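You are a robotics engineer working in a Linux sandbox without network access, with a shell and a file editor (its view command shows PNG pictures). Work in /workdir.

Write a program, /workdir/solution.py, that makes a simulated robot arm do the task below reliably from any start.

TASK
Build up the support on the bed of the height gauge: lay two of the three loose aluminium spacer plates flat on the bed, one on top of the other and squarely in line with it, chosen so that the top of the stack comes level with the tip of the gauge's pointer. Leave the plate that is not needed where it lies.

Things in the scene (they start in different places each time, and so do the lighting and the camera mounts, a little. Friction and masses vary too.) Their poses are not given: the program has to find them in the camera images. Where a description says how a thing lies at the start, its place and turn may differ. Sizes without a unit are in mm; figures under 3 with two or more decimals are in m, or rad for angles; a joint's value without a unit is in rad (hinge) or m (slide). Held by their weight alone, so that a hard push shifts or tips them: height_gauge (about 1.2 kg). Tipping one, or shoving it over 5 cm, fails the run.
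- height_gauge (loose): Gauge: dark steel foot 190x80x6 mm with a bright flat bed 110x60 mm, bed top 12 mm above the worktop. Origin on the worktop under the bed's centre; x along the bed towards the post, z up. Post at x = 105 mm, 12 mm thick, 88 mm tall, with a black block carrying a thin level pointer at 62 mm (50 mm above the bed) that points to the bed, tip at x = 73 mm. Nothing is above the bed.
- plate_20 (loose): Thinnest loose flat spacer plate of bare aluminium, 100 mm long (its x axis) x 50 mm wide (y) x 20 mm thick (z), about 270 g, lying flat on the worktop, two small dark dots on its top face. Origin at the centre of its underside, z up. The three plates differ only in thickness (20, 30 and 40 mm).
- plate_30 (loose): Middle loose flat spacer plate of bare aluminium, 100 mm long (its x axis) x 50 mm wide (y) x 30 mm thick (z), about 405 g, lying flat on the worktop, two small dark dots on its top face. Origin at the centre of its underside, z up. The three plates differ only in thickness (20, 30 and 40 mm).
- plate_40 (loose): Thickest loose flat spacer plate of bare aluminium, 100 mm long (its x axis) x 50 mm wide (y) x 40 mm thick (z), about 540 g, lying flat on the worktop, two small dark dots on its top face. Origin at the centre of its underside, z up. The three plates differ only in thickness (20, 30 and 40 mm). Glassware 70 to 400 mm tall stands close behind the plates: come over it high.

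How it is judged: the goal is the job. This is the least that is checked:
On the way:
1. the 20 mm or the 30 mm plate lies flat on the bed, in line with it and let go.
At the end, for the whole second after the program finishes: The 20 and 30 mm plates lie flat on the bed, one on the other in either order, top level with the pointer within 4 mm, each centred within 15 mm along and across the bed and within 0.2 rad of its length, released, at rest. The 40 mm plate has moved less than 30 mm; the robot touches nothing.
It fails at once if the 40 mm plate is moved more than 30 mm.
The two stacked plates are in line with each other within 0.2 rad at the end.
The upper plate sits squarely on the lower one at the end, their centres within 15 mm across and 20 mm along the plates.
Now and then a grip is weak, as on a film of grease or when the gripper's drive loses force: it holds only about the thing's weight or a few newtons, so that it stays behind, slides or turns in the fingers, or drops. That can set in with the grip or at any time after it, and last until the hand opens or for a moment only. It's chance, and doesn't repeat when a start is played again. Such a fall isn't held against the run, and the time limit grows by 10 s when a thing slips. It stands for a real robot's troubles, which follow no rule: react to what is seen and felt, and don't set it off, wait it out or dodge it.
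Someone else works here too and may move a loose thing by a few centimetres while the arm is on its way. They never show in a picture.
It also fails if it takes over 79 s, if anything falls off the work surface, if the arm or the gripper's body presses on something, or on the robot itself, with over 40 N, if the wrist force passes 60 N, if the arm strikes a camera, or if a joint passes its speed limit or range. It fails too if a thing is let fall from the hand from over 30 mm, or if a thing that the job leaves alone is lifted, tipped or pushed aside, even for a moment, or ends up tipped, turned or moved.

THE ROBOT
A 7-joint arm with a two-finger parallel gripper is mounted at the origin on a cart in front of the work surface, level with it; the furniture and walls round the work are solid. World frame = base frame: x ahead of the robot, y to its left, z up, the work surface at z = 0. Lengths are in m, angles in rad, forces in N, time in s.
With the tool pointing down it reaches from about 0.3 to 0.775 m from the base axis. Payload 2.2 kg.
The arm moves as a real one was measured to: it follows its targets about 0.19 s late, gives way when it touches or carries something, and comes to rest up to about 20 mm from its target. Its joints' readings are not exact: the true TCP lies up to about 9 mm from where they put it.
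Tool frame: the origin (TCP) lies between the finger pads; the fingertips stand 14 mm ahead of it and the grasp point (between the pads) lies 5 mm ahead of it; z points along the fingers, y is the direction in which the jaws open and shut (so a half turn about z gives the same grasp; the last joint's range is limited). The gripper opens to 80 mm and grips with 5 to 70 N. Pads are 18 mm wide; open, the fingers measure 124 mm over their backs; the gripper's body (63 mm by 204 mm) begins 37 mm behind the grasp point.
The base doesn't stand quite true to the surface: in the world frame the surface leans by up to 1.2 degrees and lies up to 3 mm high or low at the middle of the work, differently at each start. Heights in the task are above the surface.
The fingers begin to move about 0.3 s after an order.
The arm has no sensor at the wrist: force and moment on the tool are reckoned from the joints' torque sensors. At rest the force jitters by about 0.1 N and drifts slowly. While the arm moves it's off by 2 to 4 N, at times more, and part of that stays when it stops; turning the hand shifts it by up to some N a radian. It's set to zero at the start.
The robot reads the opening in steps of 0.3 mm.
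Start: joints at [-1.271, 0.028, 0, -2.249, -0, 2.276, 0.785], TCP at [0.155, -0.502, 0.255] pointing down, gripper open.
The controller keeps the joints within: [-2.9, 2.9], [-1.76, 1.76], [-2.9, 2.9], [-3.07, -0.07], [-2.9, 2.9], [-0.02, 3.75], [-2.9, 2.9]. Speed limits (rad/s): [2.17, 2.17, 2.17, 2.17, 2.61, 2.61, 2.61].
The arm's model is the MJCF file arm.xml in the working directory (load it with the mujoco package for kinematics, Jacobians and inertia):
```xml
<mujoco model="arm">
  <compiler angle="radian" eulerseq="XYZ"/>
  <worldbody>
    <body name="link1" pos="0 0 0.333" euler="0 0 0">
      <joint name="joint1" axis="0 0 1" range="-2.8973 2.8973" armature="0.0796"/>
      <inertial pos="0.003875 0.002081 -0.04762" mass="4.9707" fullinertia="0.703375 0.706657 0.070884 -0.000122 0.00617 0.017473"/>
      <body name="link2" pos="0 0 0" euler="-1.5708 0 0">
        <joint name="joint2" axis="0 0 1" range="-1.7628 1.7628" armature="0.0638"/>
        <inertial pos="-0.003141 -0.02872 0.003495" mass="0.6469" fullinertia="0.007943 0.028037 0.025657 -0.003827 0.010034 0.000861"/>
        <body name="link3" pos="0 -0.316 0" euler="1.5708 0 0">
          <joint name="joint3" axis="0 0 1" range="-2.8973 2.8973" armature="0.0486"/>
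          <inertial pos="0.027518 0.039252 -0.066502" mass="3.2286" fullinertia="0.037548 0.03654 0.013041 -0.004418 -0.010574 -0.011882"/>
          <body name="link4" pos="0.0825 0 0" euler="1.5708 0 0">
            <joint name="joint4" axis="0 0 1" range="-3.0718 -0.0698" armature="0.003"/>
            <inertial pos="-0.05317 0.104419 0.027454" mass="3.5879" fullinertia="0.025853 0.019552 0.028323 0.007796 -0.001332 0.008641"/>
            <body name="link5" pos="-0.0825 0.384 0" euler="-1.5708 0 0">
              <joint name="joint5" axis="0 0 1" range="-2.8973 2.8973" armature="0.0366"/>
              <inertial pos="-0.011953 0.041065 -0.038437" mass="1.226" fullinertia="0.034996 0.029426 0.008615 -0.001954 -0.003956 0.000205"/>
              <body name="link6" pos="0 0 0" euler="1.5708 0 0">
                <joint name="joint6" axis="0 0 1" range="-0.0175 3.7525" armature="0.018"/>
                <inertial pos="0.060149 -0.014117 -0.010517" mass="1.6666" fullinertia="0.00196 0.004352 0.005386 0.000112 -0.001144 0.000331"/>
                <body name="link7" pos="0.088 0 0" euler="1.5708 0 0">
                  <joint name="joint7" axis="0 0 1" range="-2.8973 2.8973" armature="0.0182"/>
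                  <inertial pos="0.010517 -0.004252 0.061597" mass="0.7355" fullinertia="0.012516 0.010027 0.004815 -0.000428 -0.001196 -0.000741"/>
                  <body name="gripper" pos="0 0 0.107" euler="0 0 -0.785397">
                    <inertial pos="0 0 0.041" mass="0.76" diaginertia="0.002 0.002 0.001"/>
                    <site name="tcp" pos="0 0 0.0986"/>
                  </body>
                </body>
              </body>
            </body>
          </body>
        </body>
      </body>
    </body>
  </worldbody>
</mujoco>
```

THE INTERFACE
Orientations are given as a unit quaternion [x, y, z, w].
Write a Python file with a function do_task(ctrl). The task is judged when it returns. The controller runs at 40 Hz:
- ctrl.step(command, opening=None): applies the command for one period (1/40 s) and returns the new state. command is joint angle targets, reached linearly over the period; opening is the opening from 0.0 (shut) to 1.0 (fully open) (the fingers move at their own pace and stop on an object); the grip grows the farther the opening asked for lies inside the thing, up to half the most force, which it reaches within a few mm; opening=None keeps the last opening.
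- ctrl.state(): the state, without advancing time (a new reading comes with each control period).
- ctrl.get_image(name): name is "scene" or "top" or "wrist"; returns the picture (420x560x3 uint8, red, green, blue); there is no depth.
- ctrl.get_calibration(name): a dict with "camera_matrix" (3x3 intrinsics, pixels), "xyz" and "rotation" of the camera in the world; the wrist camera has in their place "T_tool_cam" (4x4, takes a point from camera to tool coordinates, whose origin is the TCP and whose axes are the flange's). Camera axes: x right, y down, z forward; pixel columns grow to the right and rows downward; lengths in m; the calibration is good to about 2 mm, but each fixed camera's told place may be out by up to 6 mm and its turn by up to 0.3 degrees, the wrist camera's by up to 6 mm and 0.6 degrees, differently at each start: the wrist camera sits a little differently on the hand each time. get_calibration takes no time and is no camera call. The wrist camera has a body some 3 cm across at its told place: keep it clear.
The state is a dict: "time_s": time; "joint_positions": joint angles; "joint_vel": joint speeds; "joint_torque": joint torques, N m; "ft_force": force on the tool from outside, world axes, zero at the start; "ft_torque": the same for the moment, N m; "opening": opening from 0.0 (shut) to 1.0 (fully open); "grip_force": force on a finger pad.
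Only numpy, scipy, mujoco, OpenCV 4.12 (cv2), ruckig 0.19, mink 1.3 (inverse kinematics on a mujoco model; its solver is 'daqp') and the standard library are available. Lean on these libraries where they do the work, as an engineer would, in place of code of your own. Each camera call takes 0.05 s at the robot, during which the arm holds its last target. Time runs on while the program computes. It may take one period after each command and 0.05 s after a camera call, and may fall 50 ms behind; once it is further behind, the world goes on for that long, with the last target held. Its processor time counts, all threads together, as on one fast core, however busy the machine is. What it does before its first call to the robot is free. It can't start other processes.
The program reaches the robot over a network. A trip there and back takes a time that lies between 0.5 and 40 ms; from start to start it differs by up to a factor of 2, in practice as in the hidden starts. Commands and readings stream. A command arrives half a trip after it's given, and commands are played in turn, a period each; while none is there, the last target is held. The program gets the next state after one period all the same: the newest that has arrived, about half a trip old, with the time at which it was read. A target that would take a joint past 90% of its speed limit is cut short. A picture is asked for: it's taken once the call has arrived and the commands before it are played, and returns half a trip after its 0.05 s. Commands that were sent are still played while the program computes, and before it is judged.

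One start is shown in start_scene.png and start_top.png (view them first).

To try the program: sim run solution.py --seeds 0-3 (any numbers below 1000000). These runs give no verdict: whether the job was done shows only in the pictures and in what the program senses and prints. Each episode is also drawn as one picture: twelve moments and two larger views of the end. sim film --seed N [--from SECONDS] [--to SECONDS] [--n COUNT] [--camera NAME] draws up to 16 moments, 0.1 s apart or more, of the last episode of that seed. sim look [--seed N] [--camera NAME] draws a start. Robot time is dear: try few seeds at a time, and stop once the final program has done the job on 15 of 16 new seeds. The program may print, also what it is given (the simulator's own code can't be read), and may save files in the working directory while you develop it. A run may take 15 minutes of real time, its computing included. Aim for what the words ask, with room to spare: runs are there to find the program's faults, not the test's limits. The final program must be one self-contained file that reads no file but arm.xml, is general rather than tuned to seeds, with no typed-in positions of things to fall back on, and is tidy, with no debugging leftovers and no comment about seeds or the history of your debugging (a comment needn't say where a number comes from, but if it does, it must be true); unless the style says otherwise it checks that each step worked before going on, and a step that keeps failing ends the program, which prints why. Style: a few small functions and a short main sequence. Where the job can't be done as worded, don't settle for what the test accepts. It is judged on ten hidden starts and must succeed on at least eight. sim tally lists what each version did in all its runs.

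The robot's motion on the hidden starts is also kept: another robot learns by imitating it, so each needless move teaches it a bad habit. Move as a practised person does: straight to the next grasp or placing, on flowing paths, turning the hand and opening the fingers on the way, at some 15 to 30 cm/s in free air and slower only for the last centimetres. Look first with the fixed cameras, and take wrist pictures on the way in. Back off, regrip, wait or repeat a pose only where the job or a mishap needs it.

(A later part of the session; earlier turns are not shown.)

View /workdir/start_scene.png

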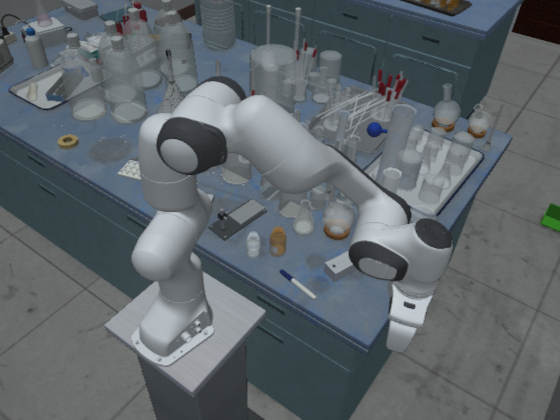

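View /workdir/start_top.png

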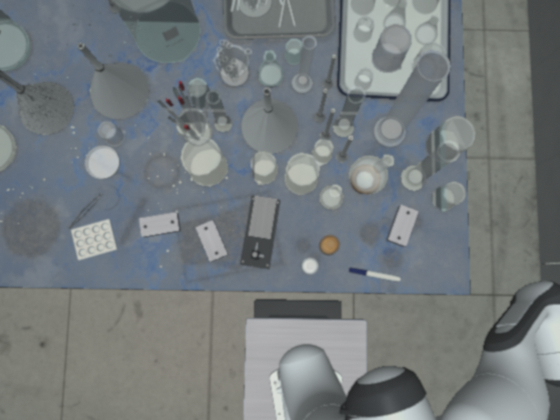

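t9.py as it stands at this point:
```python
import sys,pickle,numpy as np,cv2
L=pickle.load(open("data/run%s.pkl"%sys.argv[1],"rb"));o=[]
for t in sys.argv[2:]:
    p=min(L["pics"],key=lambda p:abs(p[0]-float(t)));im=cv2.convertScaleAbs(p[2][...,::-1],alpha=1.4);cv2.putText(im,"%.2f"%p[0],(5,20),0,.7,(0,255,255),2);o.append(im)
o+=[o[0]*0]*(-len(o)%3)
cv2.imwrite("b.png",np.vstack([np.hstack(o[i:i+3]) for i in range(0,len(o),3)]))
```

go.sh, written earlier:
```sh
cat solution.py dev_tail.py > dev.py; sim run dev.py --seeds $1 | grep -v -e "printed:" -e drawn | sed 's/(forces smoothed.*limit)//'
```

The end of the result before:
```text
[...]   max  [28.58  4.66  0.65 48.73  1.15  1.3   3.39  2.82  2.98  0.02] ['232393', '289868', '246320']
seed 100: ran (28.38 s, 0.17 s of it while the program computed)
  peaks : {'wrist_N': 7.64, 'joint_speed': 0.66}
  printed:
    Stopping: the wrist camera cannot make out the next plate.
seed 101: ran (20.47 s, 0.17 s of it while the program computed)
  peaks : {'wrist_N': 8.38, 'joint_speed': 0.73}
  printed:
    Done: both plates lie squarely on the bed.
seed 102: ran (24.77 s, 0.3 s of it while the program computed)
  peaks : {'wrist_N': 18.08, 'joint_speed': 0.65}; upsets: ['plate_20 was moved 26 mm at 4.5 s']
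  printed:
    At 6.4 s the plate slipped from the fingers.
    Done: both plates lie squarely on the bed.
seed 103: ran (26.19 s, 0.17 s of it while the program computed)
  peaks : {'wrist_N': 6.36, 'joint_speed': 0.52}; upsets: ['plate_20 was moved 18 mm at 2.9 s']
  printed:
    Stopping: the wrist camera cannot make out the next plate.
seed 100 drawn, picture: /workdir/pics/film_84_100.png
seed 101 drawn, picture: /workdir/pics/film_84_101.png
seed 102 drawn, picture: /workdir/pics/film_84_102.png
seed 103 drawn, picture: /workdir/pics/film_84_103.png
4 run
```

```bash
cd /workdir && bash go.sh 100,103 | tee o.txt; for k in $(grep " log " o.txt | awk '{print $2}'); do echo; sed -n '/rise_and/,$p' data/run$k.txt | cut -c1-210 | head -32; done
```

```text
seed 100: ran (28.65 s, 0.34 s of it while the program computed)
  peaks : {'wrist_N': 7.97, 'joint_speed': 0.65}
      0.1 grasp a t30 [ 0.   -0.01  0.   -0.1   0.  ] v0.12 cpu 76 
      0.4 grasp a t30 [ 0.   -0.01  0.   -0.1   0.  ] v0.12 cpu 40 
      1.0 grasp a t30 [ 0.   -0.01  0.   -0.1   0.  ] v0.14 cpu 64 
      1.2 grasp b t25 [0. 0. 0. 0. 0.] v0.20 cpu 60 
      1.6 grasp a t35 [ 0.   -0.01  0.   -0.1   0.  ] v0.14 cpu 68 
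      1.8 grasp a t30 [ 0.   -0.01  0.   -0.1   0.  ] v0.14 cpu 72 
      4.0 grasp b t25 [0. 0. 0. 0. 0.] v0.20 cpu 64 
      5.5 grasp b t25 [0. 0. 0. 0. 0.] v0.20 cpu 68 
      11.2 grasp c t25 [3.142 0.    0.    0.    0.   ] v0.20 cpu 40 
    Stopping: the wrist camera cannot make out the next plate.
      final: ['25: -1.6 0.5 29.0 y-0.00'] [[3.8, 6.8, 16.0], [0.0, 0.0, 0.0], [0.0, 0.0, 0.0]]
      log 254001
seed 103: ran (26.26 s, 0.22 s of it while the program computed)
  peaks : {'wrist_N': 6.6, 'joint_speed': 0.54}; upsets: ['plate_20 was moved 18 mm at 3.0 s']
      0.1 grasp a t30 [ 3.142 -0.01   0.     0.     0.   ] v0.20 cpu 60 
      0.4 grasp a t30 [ 3.142 -0.01   0.     0.     0.   ] v0.20 cpu 52 
      1.0 grasp a t30 [ 3.142 -0.01   0.     0.     0.   ] v0.20 cpu 76 
      1.2 grasp b t25 [ 0.   -0.01  0.    0.    0.  ] v0.20 cpu 76 
      3.0 grasp b t25 [ 0.   -0.01  0.    0.    0.  ] v0.20 cpu 72 
      8.9 grasp c t25 [ 0.     0.01   0.     0.    -0.007] v0.11 cpu 76 
    Stopping: the wrist camera cannot make out the next plate.
      final: ['25: -2.3 0.2 21.0 y0.01'] [[0.0, 0.0, 15.8], [0.0, 0.0, 0.0], [0.0, 0.0, 0.0]]
      log 242750
2 run

== rise_and_look done 11.23 [ 0.3821  0.2042  0.1118 -0.0206 -0.0016  0.001 ] [ 0.3847  0.2059  0.1079 -0.0161 -0.0043  0.0034] [2.  3.  0.3] 0.9005962732919254 0.0
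11.59 z150 | G 383.0 206.1 18.0 y3.12 | b 385.0 206.3 46.4 y3.12 [0. 0. 0.]
11.94 z154 | G 379.4 206.0 15.6 y3.12 | b 379.0 204.0 42.8 y3.13 [0. 0. 0.]
12.32 z154 | G 380.4 208.5 15.9 y3.13 | b 382.0 208.0 44.9 y3.13 [0. 0. 0.]
12.69 z154
13.07 z154
13.43 z154
13.80 z154
14.18 z154
14.53 z154
14.91 z154
15.29 z154
15.67 z154
16.04 z154
16.39 z154
16.75 z154
17.10 z154
17.48 z154
17.86 z154
18.21 z154
18.58 z154
18.96 z154
19.34 z154
19.69 z154
20.04 z154
20.40 z154
20.75 z154
21.10 z154
21.48 z154
21.86 z154
22.21 z154
22.58 z154

== rise_and_look done 8.95 [4.001e-01 1.121e-01 1.141e-01 1.516e-01 1.700e-03 1.000e-04] [0.4008 0.1127 0.0996 0.156  0.0046 0.0006] [-2.   1.9 -0.2] 0.9005962732919254 0.0
9.30 z150 | G 410.0 109.5 11.7 y-2.98 | b 412.3 109.7 32.7 y-2.98 [0. 0. 0.]
9.68 z154 | b 412.0 109.7 32.3 y-2.99 [0. 0. 0.]
10.06 z154 | b 414.8 111.5 32.8 y-2.98 [0. 0. 0.]
10.41 z154 | b 416.1 117.7 36.6 y-2.98 [0. 0. 0.]
10.78 z154
11.17 z154
11.54 z154
11.92 z154
12.29 z154
12.68 z154
13.05 z154
13.43 z154
13.81 z154
14.16 z154
14.53 z154
14.92 z154
15.29 z154
15.67 z154
16.05 z154
16.40 z154
16.75 z154
17.11 z154
17.46 z154
17.83 z154
18.22 z154
18.57 z154
18.92 z154
19.27 z154
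19.62 z154
19.98 z154
20.35 z154
```

```bash
cd /workdir && python t9.py 254001 0 12.69 14.18; cp b.png c.png; python t9.py 242750 0 10.78 13.05; python -c "
import cv2,numpy as np;cv2.imwrite('b.png',np.vstack([cv2.imread('c.png'),cv2.imread('b.png')]))"; head -14 data/run254001.txt; cat > t20.py <<'E'
import pickle,sys,numpy as np,solution as S
class C:
    def __init__(s,d): s.d=d
    def state(s): return s.d['state']
    def get_image(s,n): return s.d[n]
    def get_calibration(s,n): return s.d[n+'_cal']
st=pickle.load(open("data/start0.pkl","rb"))["state"]
for k in sys.argv[1:]:
    L=pickle.load(open("data/run%s.pkl"%k,"rb"));b=S.Bench(S.Arm(C(dict(state=st,top=L["pics"][0][2],top_cal=L["cal"]["top"]))))
    print([(t.T[:2,3].round(3),round(S.yaw_of(t.T),2)) for t in b.things],L["steps"][-1][1]);cal=L["cal"]["wrist"];p=L["pics"][-1]
    v=S.View(p[2],cal["camera_matrix"],p[3]@cal["T_tool_cam"]);T,m,s=S.locate(v,S.PLATE,b.plates[2].T);print(T[:3,3],m,s)
E
python t20.py 254001 242750
```

View /workdir/b.png

```text
0.42 z251
0.79 z251
1.02 z238 | a 415.1 -213.5 39.8 y-0.05 [0. 0. 4.]
1.22 z221 | a 416.3 -211.8 39.0 y-0.04 [0.  0.  7.8]
1.57 z214 | a 412.8 -213.0 39.4 y-0.04 [0.  3.7 8.1]
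1.77 z204 | a 411.2 -214.0 39.6 y-0.03 [3.8 4.8 8.1]
1.98 z175 | a 410.7 -214.9 40.1 y-0.03 [3.8 4.8 8.1]
2.21 z163 | a 410.9 -214.9 42.5 y-0.01 [3.8 4.8 8.1]
2.43 z157 | a 410.3 -216.9 43.3 y-0.03 [3.8 4.8 8.1]
2.66 z155 | a 410.2 -218.1 42.6 y-0.03 [3.8 4.8 8.1]
2.88 z154 | a 411.0 -218.9 42.5 y-0.03 [3.8 4.8 8.1]
3.12 z154 | a 411.6 -219.1 42.3 y-0.02 [3.8 4.8 8.1]
3.32 z154 | a 411.4 -218.5 42.8 y-0.03 [3.8 4.8 8.1]
3.54 z154 | a 410.5 -218.1 43.5 y-0.03 [3.8 4.8 8.1]
[(array([0.376, 0.193]), np.float64(-3.13)), (array([ 0.409, -0.223]), np.float64(-0.01)), (array([0.316, 0.322]), np.float64(0.82)), (array([0.465, 0.444]), np.float64(2.14))] [ 5.31570293e-01  3.30349760e-01  1.54000000e-01 -9.97151519e-01
 -3.78561666e-48  2.41863934e-48]
[0.47450517 0.4641406  0.02081297] 0.8409090909090909 0.8409090909090909
[(array([0.407, 0.125]), np.float64(-2.96)), (array([ 0.4  , -0.205]), np.float64(3.03)), (array([0.36 , 0.262]), np.float64(0.97)), (array([0.437, 0.394]), np.float64(1.1))] [4.90891880e-01 2.61812932e-01 1.54000000e-01 1.10149254e+00
 4.22446441e-48 1.37957545e-49]
[0.44613038 0.38126169 0.02747165] 0.6136363636363636 0.6136363636363636
```

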